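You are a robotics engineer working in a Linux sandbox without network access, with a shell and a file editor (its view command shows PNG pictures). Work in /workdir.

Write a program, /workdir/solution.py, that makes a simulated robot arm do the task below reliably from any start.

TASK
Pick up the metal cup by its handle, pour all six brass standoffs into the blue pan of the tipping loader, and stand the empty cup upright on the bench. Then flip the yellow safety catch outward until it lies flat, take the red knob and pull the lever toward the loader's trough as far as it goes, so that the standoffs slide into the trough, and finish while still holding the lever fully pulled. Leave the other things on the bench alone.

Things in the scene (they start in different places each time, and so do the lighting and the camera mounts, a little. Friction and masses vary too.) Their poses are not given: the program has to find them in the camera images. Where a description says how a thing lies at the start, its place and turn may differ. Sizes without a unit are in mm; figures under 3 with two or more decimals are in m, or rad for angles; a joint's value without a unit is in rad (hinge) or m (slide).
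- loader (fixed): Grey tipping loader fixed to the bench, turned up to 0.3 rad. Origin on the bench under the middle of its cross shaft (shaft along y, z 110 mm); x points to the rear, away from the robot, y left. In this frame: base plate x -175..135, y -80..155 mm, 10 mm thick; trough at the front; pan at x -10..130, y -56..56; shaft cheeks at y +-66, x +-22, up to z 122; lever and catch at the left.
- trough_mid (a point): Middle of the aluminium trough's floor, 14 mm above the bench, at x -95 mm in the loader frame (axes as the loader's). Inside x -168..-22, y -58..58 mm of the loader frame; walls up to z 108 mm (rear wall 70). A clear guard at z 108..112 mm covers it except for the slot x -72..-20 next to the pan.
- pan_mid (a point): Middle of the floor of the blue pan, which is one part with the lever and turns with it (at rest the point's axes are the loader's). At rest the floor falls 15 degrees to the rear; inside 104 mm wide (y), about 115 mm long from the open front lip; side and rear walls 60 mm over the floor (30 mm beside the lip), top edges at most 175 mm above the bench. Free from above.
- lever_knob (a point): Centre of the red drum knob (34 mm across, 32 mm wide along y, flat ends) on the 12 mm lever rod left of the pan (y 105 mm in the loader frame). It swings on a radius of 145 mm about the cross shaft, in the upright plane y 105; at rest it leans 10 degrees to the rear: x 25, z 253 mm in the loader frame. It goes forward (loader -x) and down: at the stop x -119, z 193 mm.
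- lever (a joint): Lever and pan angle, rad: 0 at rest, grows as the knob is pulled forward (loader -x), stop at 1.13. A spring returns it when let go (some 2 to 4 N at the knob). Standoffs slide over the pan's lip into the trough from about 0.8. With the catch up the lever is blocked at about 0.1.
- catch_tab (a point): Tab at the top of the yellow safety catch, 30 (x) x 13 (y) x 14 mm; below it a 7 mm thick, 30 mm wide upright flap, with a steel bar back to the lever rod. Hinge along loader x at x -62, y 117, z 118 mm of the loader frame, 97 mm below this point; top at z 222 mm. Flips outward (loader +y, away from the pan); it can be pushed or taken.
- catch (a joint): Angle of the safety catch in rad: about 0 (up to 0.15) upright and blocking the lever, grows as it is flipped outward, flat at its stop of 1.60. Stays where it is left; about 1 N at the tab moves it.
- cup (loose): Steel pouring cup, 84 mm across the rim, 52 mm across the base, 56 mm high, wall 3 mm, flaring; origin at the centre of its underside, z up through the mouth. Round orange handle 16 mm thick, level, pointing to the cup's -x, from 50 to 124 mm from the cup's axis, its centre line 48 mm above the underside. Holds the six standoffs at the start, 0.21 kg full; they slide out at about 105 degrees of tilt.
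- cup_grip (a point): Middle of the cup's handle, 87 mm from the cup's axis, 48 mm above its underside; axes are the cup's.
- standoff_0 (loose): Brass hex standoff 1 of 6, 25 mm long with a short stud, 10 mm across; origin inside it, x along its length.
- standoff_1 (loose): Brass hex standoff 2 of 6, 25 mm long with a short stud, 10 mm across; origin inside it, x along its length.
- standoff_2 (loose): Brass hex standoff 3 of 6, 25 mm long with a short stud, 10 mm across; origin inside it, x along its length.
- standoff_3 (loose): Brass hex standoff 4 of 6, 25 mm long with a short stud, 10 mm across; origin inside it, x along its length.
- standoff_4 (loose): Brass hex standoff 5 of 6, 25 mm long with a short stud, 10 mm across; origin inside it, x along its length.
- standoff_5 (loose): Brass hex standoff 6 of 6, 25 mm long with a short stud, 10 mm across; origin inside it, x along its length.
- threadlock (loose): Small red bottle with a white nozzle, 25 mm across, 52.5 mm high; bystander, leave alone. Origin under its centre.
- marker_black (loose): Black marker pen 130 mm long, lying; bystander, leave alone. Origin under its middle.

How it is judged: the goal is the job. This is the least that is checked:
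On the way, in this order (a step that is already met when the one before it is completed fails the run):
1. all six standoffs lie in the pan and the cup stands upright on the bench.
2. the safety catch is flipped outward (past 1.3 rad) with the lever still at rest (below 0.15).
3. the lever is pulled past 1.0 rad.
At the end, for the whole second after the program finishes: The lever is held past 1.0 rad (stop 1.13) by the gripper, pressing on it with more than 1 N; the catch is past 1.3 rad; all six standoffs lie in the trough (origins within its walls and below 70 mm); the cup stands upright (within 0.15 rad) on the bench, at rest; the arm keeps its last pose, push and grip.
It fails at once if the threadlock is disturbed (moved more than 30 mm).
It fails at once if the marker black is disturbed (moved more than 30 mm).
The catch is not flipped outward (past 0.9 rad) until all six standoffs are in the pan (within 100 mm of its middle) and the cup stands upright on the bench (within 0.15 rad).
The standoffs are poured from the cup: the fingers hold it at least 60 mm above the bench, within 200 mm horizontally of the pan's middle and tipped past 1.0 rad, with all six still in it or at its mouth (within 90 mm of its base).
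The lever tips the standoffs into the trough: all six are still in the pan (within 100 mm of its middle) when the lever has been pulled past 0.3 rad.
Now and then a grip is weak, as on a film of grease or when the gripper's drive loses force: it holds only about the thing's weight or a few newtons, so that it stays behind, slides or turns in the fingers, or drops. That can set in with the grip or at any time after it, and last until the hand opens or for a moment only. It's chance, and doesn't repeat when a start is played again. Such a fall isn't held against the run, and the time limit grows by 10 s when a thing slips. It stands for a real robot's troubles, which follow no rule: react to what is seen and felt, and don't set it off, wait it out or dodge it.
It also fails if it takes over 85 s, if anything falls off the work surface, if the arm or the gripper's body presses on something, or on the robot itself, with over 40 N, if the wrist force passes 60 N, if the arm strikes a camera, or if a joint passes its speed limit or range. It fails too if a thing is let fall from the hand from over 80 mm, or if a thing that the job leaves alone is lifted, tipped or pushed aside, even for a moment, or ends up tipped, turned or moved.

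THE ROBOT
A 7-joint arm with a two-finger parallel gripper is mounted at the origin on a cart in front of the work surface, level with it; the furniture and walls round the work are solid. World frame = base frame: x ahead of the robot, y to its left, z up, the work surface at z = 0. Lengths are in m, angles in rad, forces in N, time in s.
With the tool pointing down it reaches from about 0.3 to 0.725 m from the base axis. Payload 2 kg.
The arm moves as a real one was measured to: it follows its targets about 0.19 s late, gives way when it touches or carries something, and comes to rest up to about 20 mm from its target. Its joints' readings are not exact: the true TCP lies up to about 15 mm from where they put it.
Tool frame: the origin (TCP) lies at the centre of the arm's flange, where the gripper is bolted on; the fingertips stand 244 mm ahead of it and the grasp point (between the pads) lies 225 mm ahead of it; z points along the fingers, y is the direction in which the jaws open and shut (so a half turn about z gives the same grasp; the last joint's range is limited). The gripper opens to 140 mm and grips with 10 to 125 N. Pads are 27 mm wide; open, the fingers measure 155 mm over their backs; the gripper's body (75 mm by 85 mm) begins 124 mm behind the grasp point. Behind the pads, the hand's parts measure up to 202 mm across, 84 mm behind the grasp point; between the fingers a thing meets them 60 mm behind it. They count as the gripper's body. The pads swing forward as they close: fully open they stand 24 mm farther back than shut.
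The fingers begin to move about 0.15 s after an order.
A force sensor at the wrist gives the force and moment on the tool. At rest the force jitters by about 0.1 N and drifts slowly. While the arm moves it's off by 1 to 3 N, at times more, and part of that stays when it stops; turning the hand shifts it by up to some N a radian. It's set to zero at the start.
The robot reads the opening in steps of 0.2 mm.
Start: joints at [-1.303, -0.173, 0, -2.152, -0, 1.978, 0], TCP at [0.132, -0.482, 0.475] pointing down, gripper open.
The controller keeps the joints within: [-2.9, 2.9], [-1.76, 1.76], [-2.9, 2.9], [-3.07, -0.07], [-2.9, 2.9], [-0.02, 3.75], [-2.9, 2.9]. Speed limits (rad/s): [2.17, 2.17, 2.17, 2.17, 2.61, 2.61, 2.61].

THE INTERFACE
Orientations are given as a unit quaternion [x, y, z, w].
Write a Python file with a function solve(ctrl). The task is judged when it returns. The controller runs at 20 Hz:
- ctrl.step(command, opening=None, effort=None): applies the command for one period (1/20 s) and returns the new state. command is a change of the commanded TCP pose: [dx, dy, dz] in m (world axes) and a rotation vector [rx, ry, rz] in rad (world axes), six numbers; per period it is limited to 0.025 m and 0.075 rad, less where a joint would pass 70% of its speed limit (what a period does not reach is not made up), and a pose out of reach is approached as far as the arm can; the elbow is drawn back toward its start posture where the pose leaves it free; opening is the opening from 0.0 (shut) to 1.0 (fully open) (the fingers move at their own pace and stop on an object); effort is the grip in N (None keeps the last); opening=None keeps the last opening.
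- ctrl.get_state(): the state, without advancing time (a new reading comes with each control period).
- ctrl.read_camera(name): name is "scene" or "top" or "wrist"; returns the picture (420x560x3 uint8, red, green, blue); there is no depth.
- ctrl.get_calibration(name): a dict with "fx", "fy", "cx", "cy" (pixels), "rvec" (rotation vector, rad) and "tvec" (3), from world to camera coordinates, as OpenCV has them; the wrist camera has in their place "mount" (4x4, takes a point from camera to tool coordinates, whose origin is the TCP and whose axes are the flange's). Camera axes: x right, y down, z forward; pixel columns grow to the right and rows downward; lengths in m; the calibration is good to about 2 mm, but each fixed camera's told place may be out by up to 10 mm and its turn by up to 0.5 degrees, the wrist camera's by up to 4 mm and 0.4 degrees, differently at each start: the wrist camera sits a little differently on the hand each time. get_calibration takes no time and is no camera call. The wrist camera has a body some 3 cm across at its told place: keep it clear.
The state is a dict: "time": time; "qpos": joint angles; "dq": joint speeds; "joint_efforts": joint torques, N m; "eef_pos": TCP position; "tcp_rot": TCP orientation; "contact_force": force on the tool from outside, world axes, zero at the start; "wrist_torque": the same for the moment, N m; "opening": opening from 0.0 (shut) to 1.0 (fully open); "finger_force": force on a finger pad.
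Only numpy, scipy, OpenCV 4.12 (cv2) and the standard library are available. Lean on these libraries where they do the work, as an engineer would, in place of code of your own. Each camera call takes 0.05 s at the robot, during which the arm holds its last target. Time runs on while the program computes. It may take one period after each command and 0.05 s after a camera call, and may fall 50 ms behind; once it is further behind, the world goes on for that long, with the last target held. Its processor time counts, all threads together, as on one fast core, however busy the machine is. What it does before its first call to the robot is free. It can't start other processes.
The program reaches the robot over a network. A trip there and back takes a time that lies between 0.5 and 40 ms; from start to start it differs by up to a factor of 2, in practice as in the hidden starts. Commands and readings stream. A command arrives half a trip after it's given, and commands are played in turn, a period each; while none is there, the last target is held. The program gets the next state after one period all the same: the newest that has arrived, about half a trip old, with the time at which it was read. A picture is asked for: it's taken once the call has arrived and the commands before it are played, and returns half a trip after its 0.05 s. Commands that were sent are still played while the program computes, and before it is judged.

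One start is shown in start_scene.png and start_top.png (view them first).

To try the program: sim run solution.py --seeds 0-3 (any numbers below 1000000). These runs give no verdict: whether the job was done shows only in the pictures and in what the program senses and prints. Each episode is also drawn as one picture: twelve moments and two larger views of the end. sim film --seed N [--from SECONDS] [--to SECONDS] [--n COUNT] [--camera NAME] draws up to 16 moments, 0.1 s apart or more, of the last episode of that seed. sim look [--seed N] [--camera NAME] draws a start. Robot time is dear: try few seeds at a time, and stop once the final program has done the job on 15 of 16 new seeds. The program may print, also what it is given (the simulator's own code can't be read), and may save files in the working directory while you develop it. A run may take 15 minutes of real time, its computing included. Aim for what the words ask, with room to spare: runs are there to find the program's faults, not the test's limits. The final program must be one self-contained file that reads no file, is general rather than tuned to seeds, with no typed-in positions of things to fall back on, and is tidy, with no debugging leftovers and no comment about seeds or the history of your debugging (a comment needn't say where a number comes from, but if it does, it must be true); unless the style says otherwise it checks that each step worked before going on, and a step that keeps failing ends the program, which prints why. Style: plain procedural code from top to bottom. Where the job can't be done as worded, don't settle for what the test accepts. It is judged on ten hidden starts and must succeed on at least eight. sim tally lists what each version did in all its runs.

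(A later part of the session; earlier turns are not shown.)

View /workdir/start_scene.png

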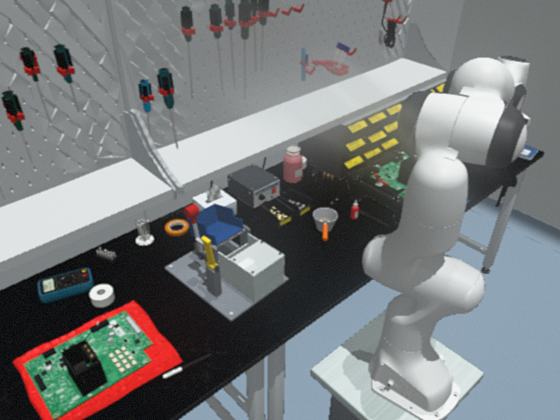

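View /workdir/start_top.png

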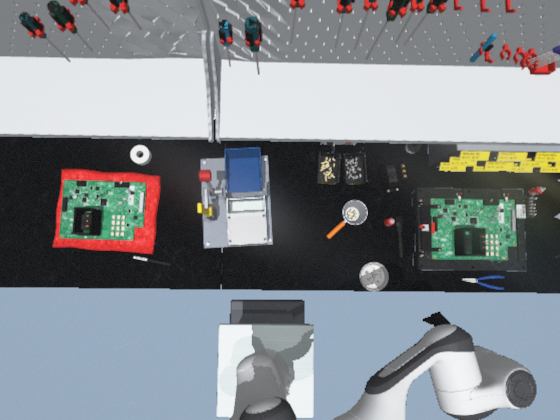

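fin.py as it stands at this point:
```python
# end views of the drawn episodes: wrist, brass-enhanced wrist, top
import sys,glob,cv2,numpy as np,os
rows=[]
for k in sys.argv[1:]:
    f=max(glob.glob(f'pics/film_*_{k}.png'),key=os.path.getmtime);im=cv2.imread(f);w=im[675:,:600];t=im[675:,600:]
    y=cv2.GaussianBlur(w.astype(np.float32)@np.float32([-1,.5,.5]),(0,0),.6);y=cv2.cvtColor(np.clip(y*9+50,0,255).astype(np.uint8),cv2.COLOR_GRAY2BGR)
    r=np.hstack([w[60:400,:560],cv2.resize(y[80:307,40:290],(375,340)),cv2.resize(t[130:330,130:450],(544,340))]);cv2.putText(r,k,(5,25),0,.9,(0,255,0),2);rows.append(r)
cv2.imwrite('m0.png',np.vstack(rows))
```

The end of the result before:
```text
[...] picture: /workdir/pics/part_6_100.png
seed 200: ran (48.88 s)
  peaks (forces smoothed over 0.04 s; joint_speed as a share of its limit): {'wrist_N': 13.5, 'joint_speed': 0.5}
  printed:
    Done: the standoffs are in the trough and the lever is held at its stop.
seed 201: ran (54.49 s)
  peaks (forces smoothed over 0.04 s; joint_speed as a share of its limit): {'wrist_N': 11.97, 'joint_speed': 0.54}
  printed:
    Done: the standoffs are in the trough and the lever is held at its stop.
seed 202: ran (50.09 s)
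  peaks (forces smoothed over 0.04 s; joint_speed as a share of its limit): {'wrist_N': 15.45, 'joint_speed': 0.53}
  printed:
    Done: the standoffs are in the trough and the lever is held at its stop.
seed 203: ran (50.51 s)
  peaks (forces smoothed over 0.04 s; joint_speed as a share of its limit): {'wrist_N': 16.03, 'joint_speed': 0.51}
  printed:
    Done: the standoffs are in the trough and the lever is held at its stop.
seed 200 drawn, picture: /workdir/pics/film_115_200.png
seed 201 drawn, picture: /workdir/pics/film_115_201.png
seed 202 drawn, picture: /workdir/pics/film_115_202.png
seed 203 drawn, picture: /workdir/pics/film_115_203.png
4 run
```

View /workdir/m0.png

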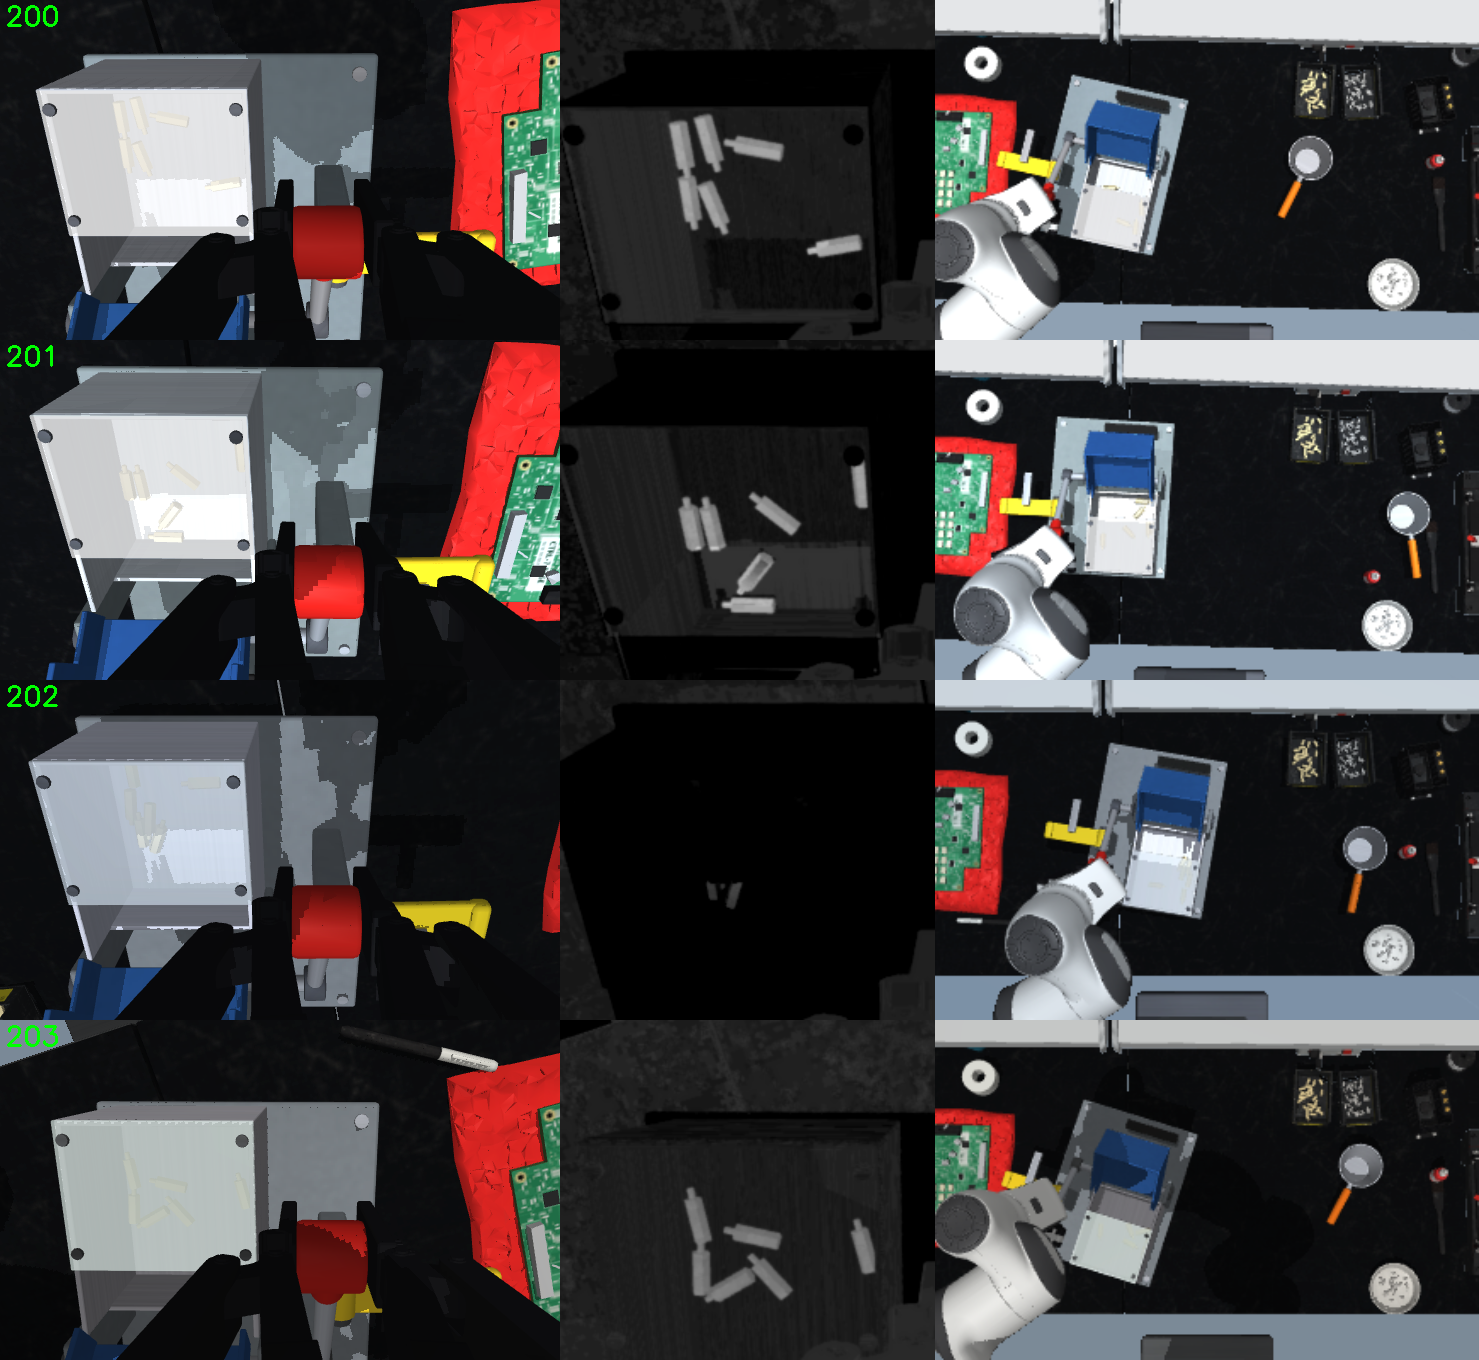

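```bash
cd /workdir; cat > fin.py <<'E'
# end views of the drawn episodes: wrist, brass-enhanced wrist, top, start/end difference of top
import sys,glob,cv2,numpy as np,os,subprocess
rows=[]
for k in sys.argv[1:]:
    f=max(glob.glob(f'pics/film_*_{k}.png'),key=os.path.getmtime);im=cv2.imread(f);w=im[675:,:600];t=im[675:,600:]
    p=subprocess.run(f'sim film --seed {k} --from 0 --to 0.3 --n 4 --camera top',shell=True,capture_output=True,text=True).stdout.split()[-1]
    t0=cv2.imread(p)[:450,:600]
    y=cv2.GaussianBlur(w.astype(np.float32)@np.float32([-1,.5,.5]),(0,0),.6);y-=np.median(y[170:260,90:230]);y=cv2.cvtColor(np.clip(y*12+50,0,255).astype(np.uint8),cv2.COLOR_GRAY2BGR)
    d=np.clip(cv2.absdiff(t,t0).astype(int)*2+t//5,0,255).astype(np.uint8)
    r=np.hstack([w[60:400,:520],cv2.resize(y[80:307,40:290],(375,340)),cv2.resize(t[130:330,130:450],(544,340)),cv2.resize(d[130:330,130:480],(520,340))]);cv2.putText(r,k,(5,25),0,.9,(0,255,0),2);rows.append(r)
cv2.imwrite('m0.png',np.vstack(rows))
E
python3 fin.py 200 201 202 203; cp m0.png m1.png; sim run solution.py --seeds 204-207; python3 fin.py 204 205 206 207
```

View /workdir/m1.png

View /workdir/m0.png

```text
seed 204: ran (51.09 s)
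  peaks (forces smoothed over 0.04 s; joint_speed as a share of its limit): {'wrist_N': 13.18, 'joint_speed': 0.47}
  printed:
    Done: the standoffs are in the trough and the lever is held at its stop.
seed 205: ran (50.05 s)
  peaks (forces smoothed over 0.04 s; joint_speed as a share of its limit): {'wrist_N': 15.44, 'joint_speed': 0.49}
  printed:
    Done: the standoffs are in the trough and the lever is held at its stop.
seed 206: ran (51.98 s)
  peaks (forces smoothed over 0.04 s; joint_speed as a share of its limit): {'wrist_N': 15.19, 'joint_speed': 0.52}
  printed:
    Done: the standoffs are in the trough and the lever is held at its stop.
seed 207: ran (51.98 s)
  peaks (forces smoothed over 0.04 s; joint_speed as a share of its limit): {'wrist_N': 9.92, 'joint_speed': 0.44}
  printed:
    The grip on the handle did not hold.
    Done: the standoffs are in the trough and the lever is held at its stop.
seed 204 drawn, picture: /workdir/pics/film_119_204.png
seed 205 drawn, picture: /workdir/pics/film_119_205.png
seed 206 drawn, picture: /workdir/pics/film_119_206.png
seed 207 drawn, picture: /workdir/pics/film_119_207.png
4 run
```

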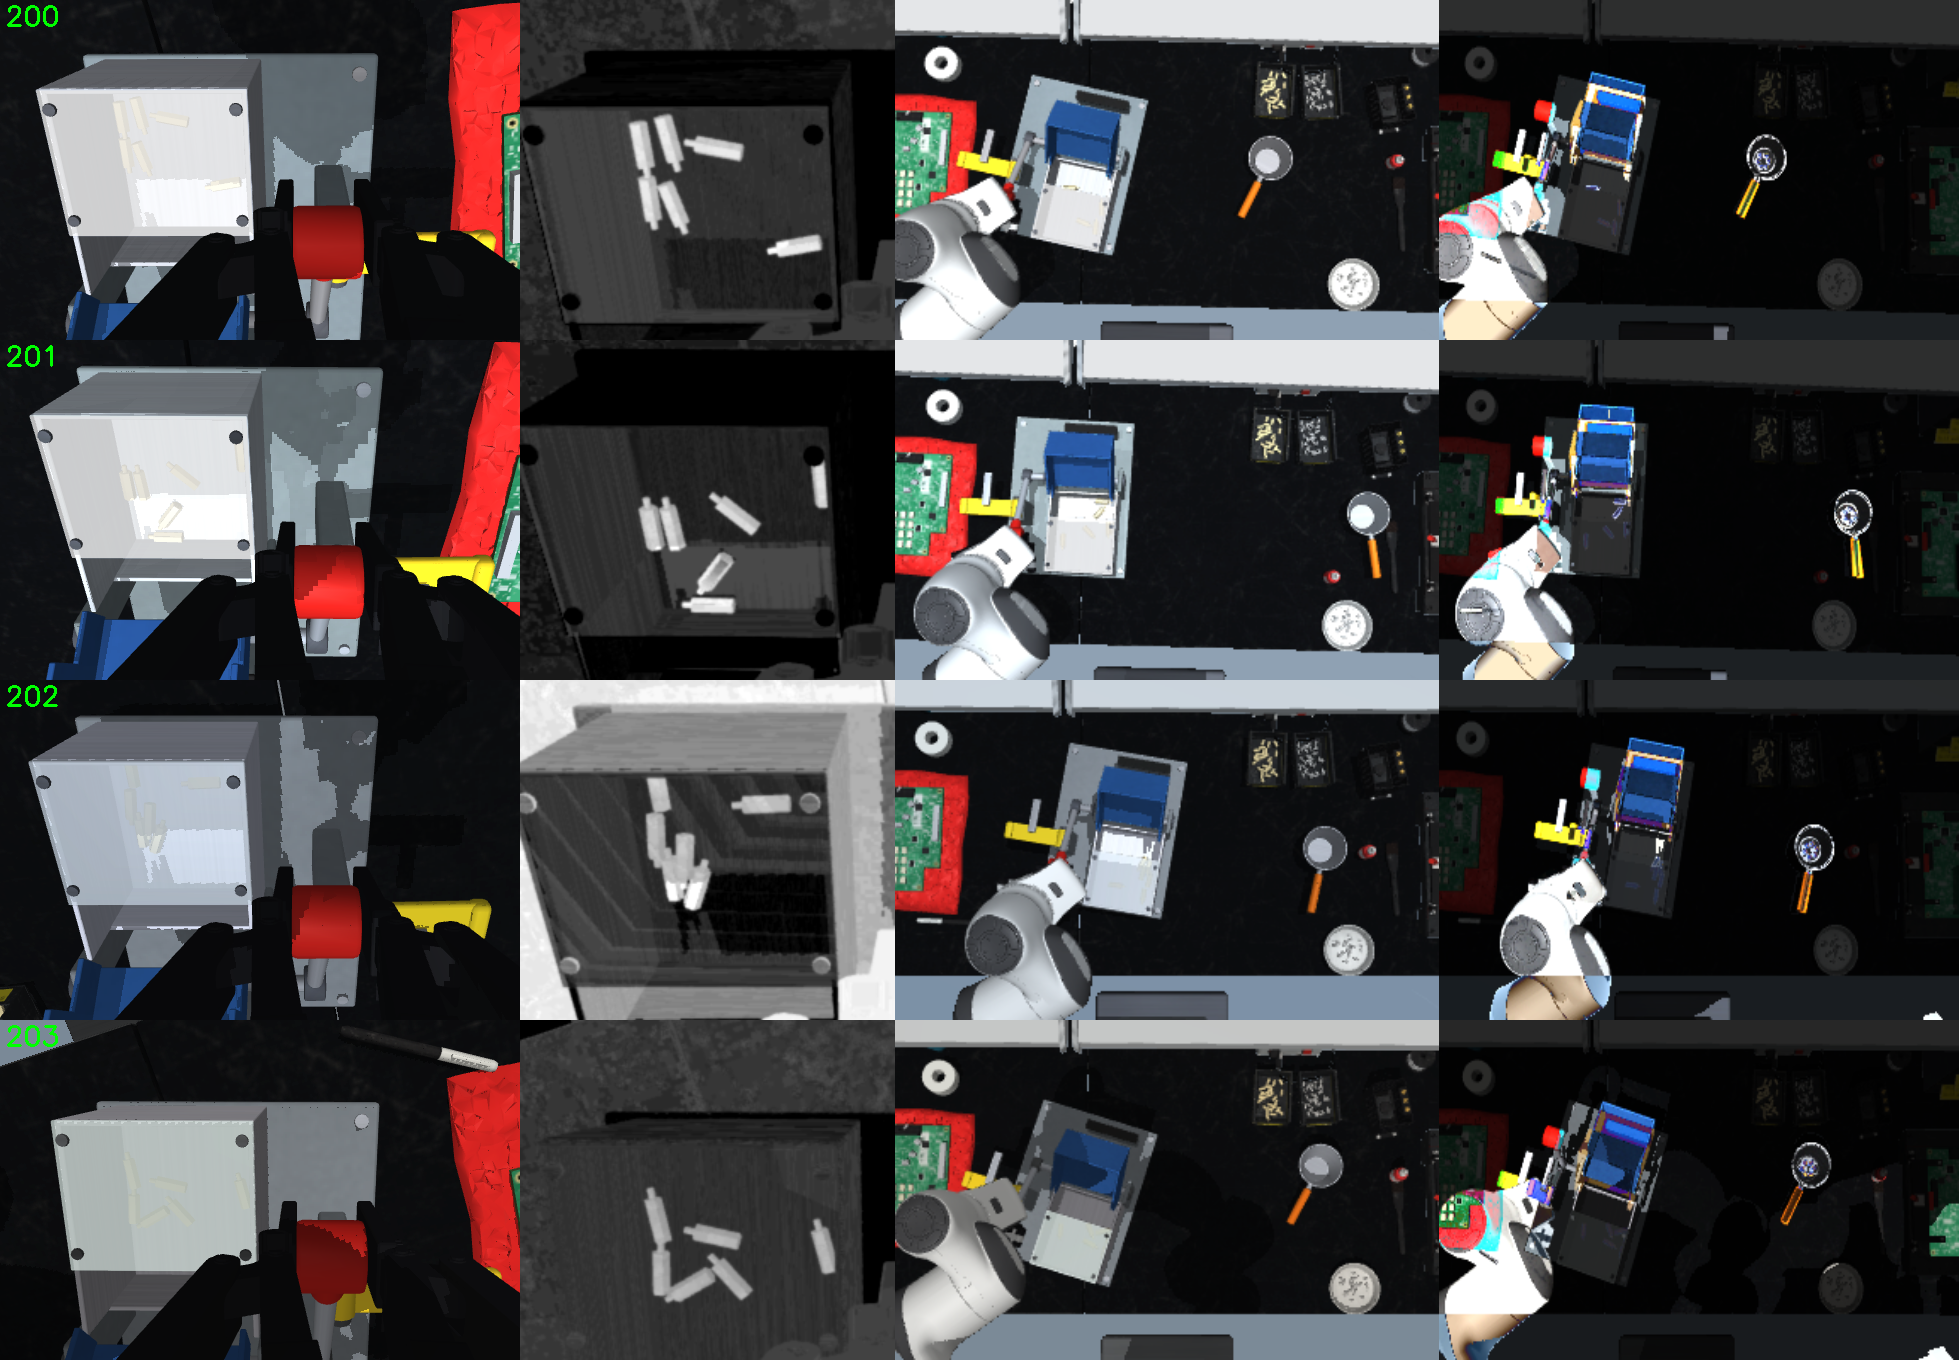

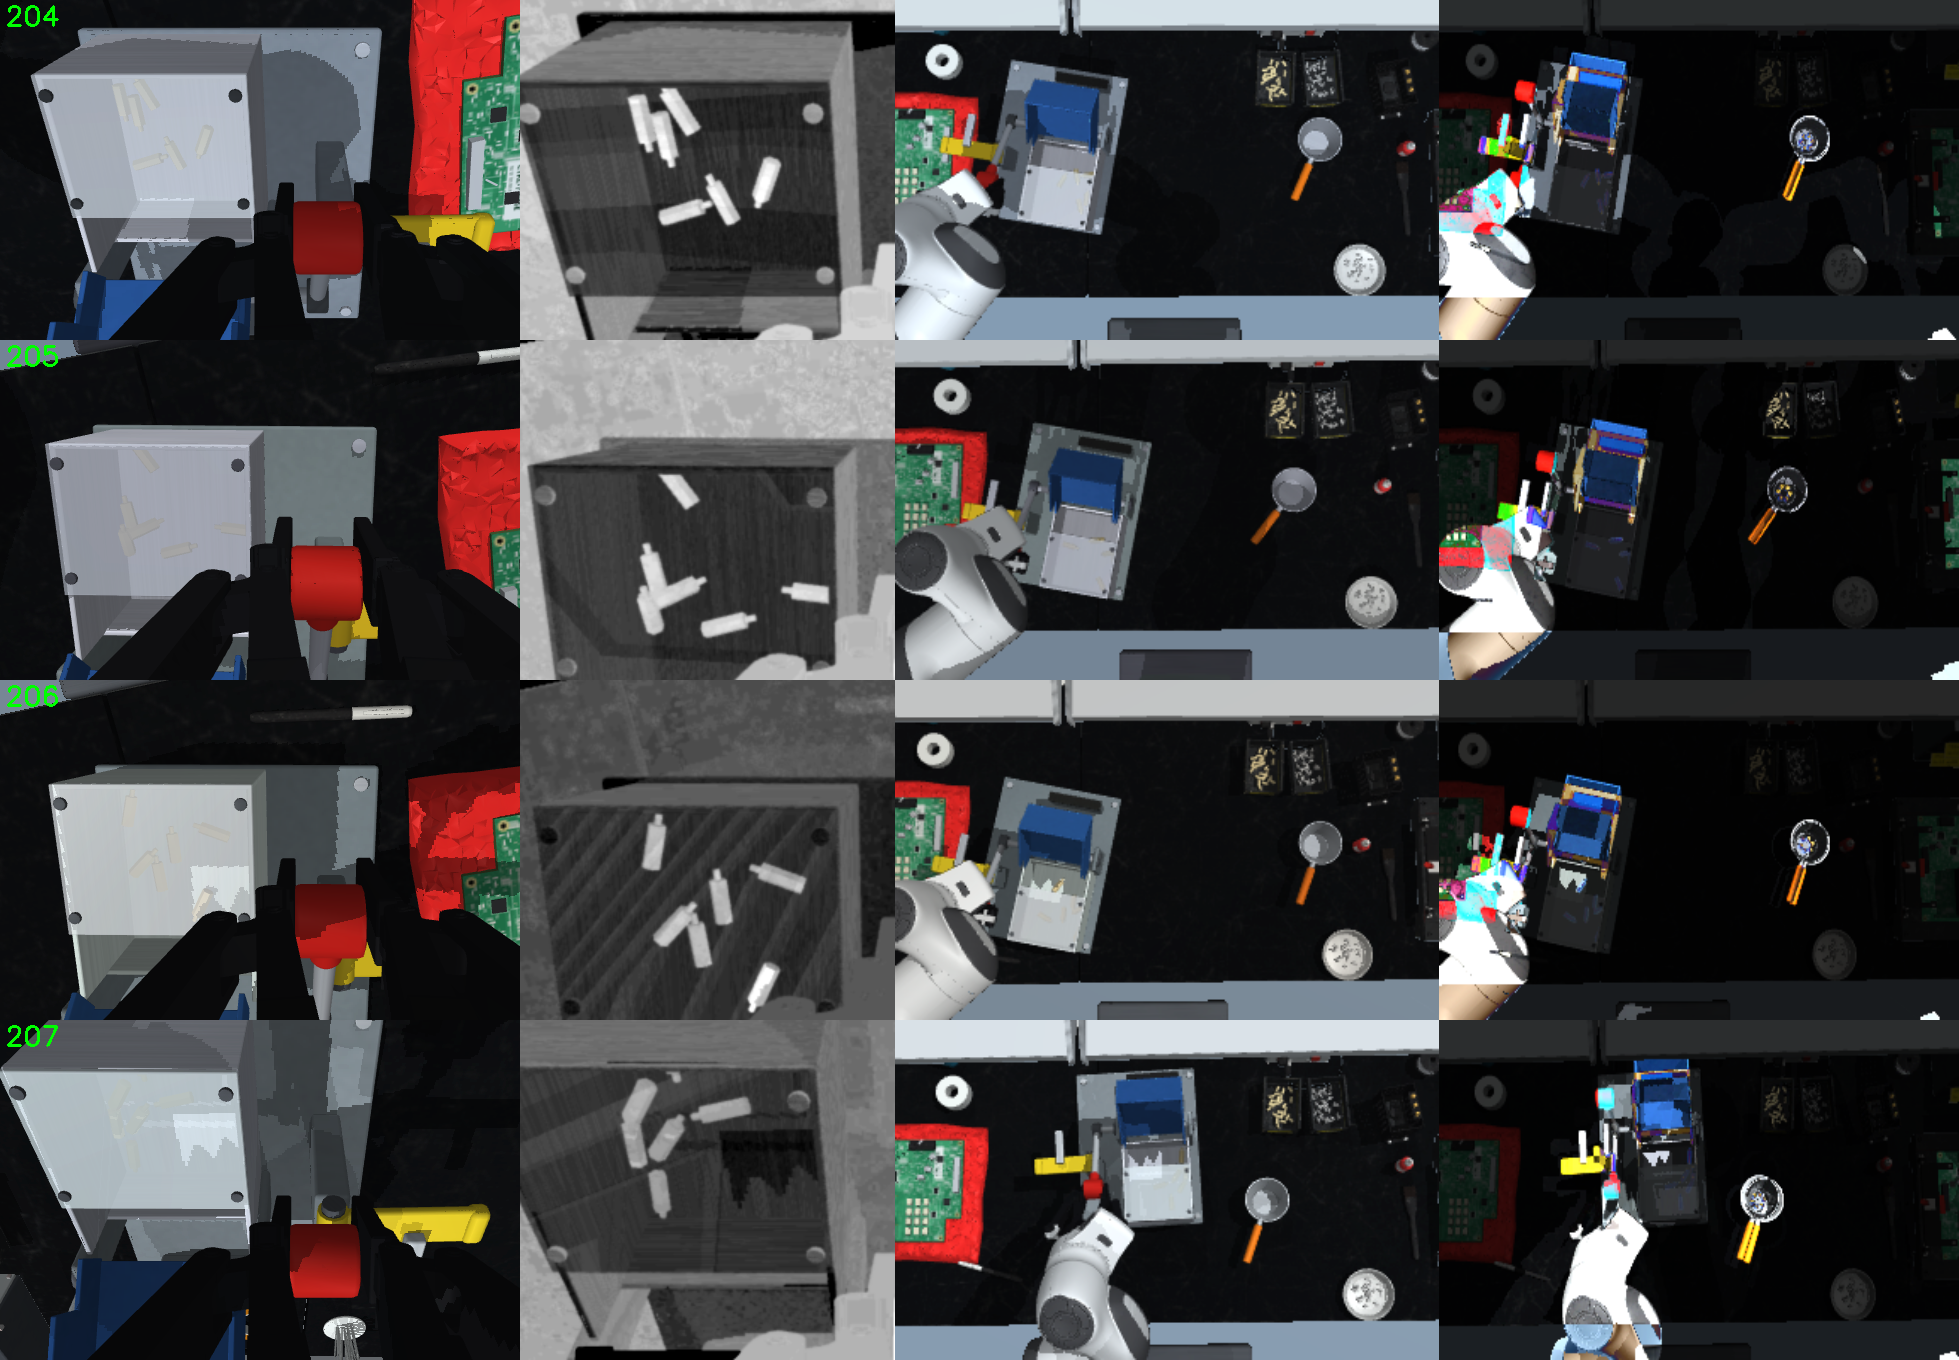

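```bash
cd /workdir; sim run solution.py --seeds 208-211; python3 fin.py 208 209 210 211
```

View /workdir/m0.png

```text
seed 208: ran (48.26 s)
  peaks (forces smoothed over 0.04 s; joint_speed as a share of its limit): {'wrist_N': 15.02, 'joint_speed': 0.52}
  printed:
    Done: the standoffs are in the trough and the lever is held at its stop.
seed 209: ran (47.52 s)
  peaks (forces smoothed over 0.04 s; joint_speed as a share of its limit): {'wrist_N': 13.03, 'joint_speed': 0.51}
  printed:
    Done: the standoffs are in the trough and the lever is held at its stop.
seed 210: ran (48.27 s)
  peaks (forces smoothed over 0.04 s; joint_speed as a share of its limit): {'wrist_N': 11.47, 'joint_speed': 0.51}
  printed:
    Done: the standoffs are in the trough and the lever is held at its stop.
seed 211: ran (51.58 s)
  peaks (forces smoothed over 0.04 s; joint_speed as a share of its limit): {'wrist_N': 12.77, 'joint_speed': 0.52}
  printed:
    Done: the standoffs are in the trough and the lever is held at its stop.
seed 208 drawn, picture: /workdir/pics/film_123_208.png
seed 209 drawn, picture: /workdir/pics/film_123_209.png
seed 210 drawn, picture: /workdir/pics/film_123_210.png
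seed 211 drawn, picture: /workdir/pics/film_123_211.png
4 run
```

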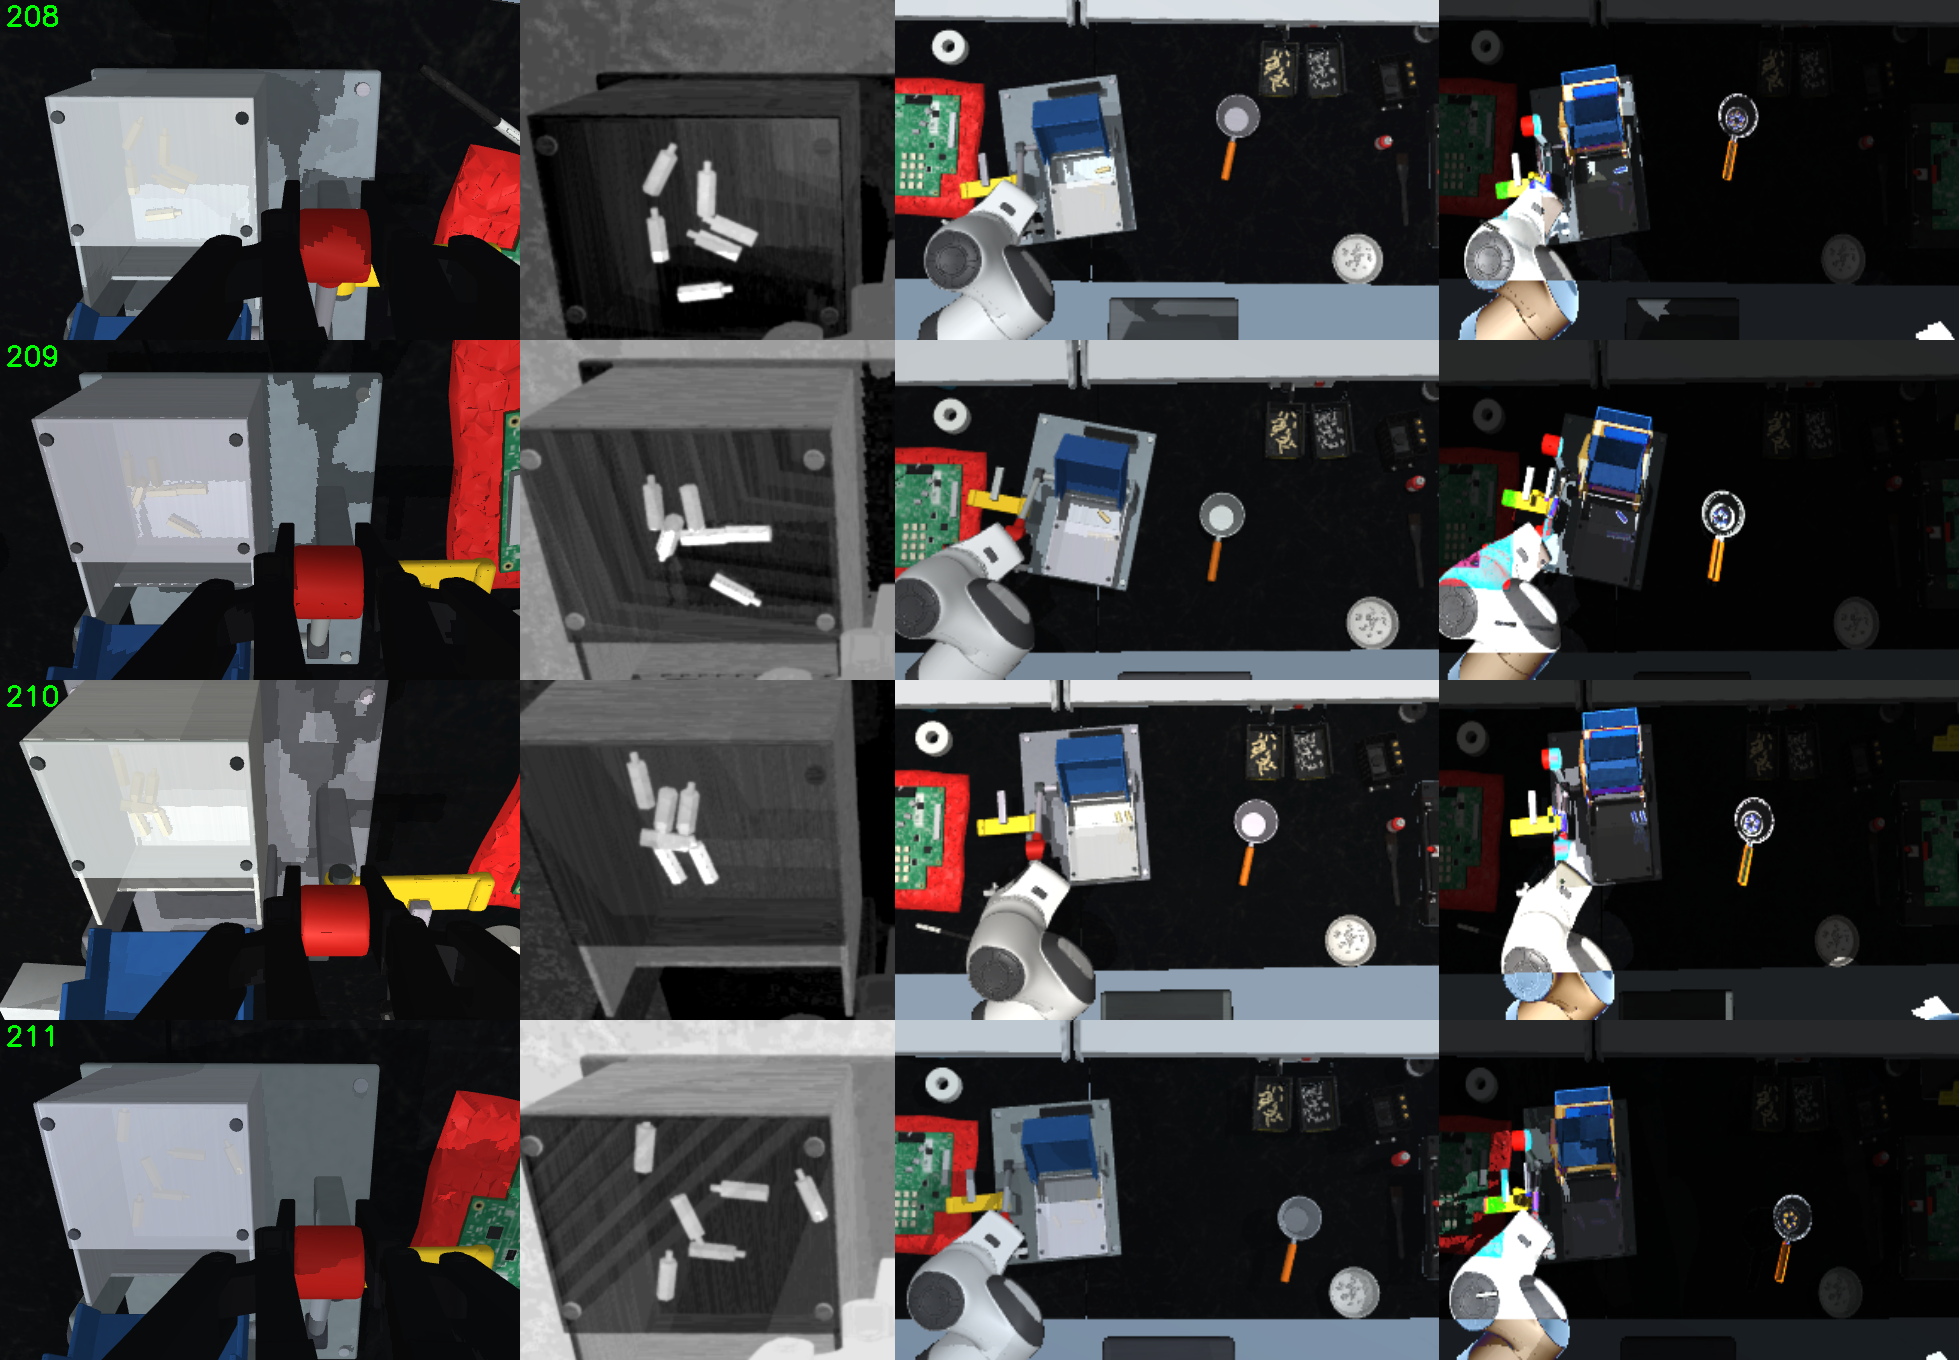

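```bash
cd /workdir; sim run solution.py --seeds 212-215; python3 fin.py 212 213 214 215
```

View /workdir/m0.png

```text
seed 212: ran (52.83 s)
  peaks (forces smoothed over 0.04 s; joint_speed as a share of its limit): {'wrist_N': 13.6, 'joint_speed': 0.53}
  printed:
    Done: the standoffs are in the trough and the lever is held at its stop.
seed 213: ran (49.99 s)
  peaks (forces smoothed over 0.04 s; joint_speed as a share of its limit): {'wrist_N': 11.66, 'joint_speed': 0.49}
  printed:
    Done: the standoffs are in the trough and the lever is held at its stop.
seed 214: ran (49.35 s)
  peaks (forces smoothed over 0.04 s; joint_speed as a share of its limit): {'wrist_N': 11.48, 'joint_speed': 0.48}
  printed:
    Done: the standoffs are in the trough and the lever is held at its stop.
seed 215: ran (51.13 s)
  peaks (forces smoothed over 0.04 s; joint_speed as a share of its limit): {'wrist_N': 11.64, 'joint_speed': 0.5}
  printed:
    Done: the standoffs are in the trough and the lever is held at its stop.
seed 212 drawn, picture: /workdir/pics/film_127_212.png
seed 213 drawn, picture: /workdir/pics/film_127_213.png
seed 214 drawn, picture: /workdir/pics/film_127_214.png
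seed 215 drawn, picture: /workdir/pics/film_127_215.png
4 run
```

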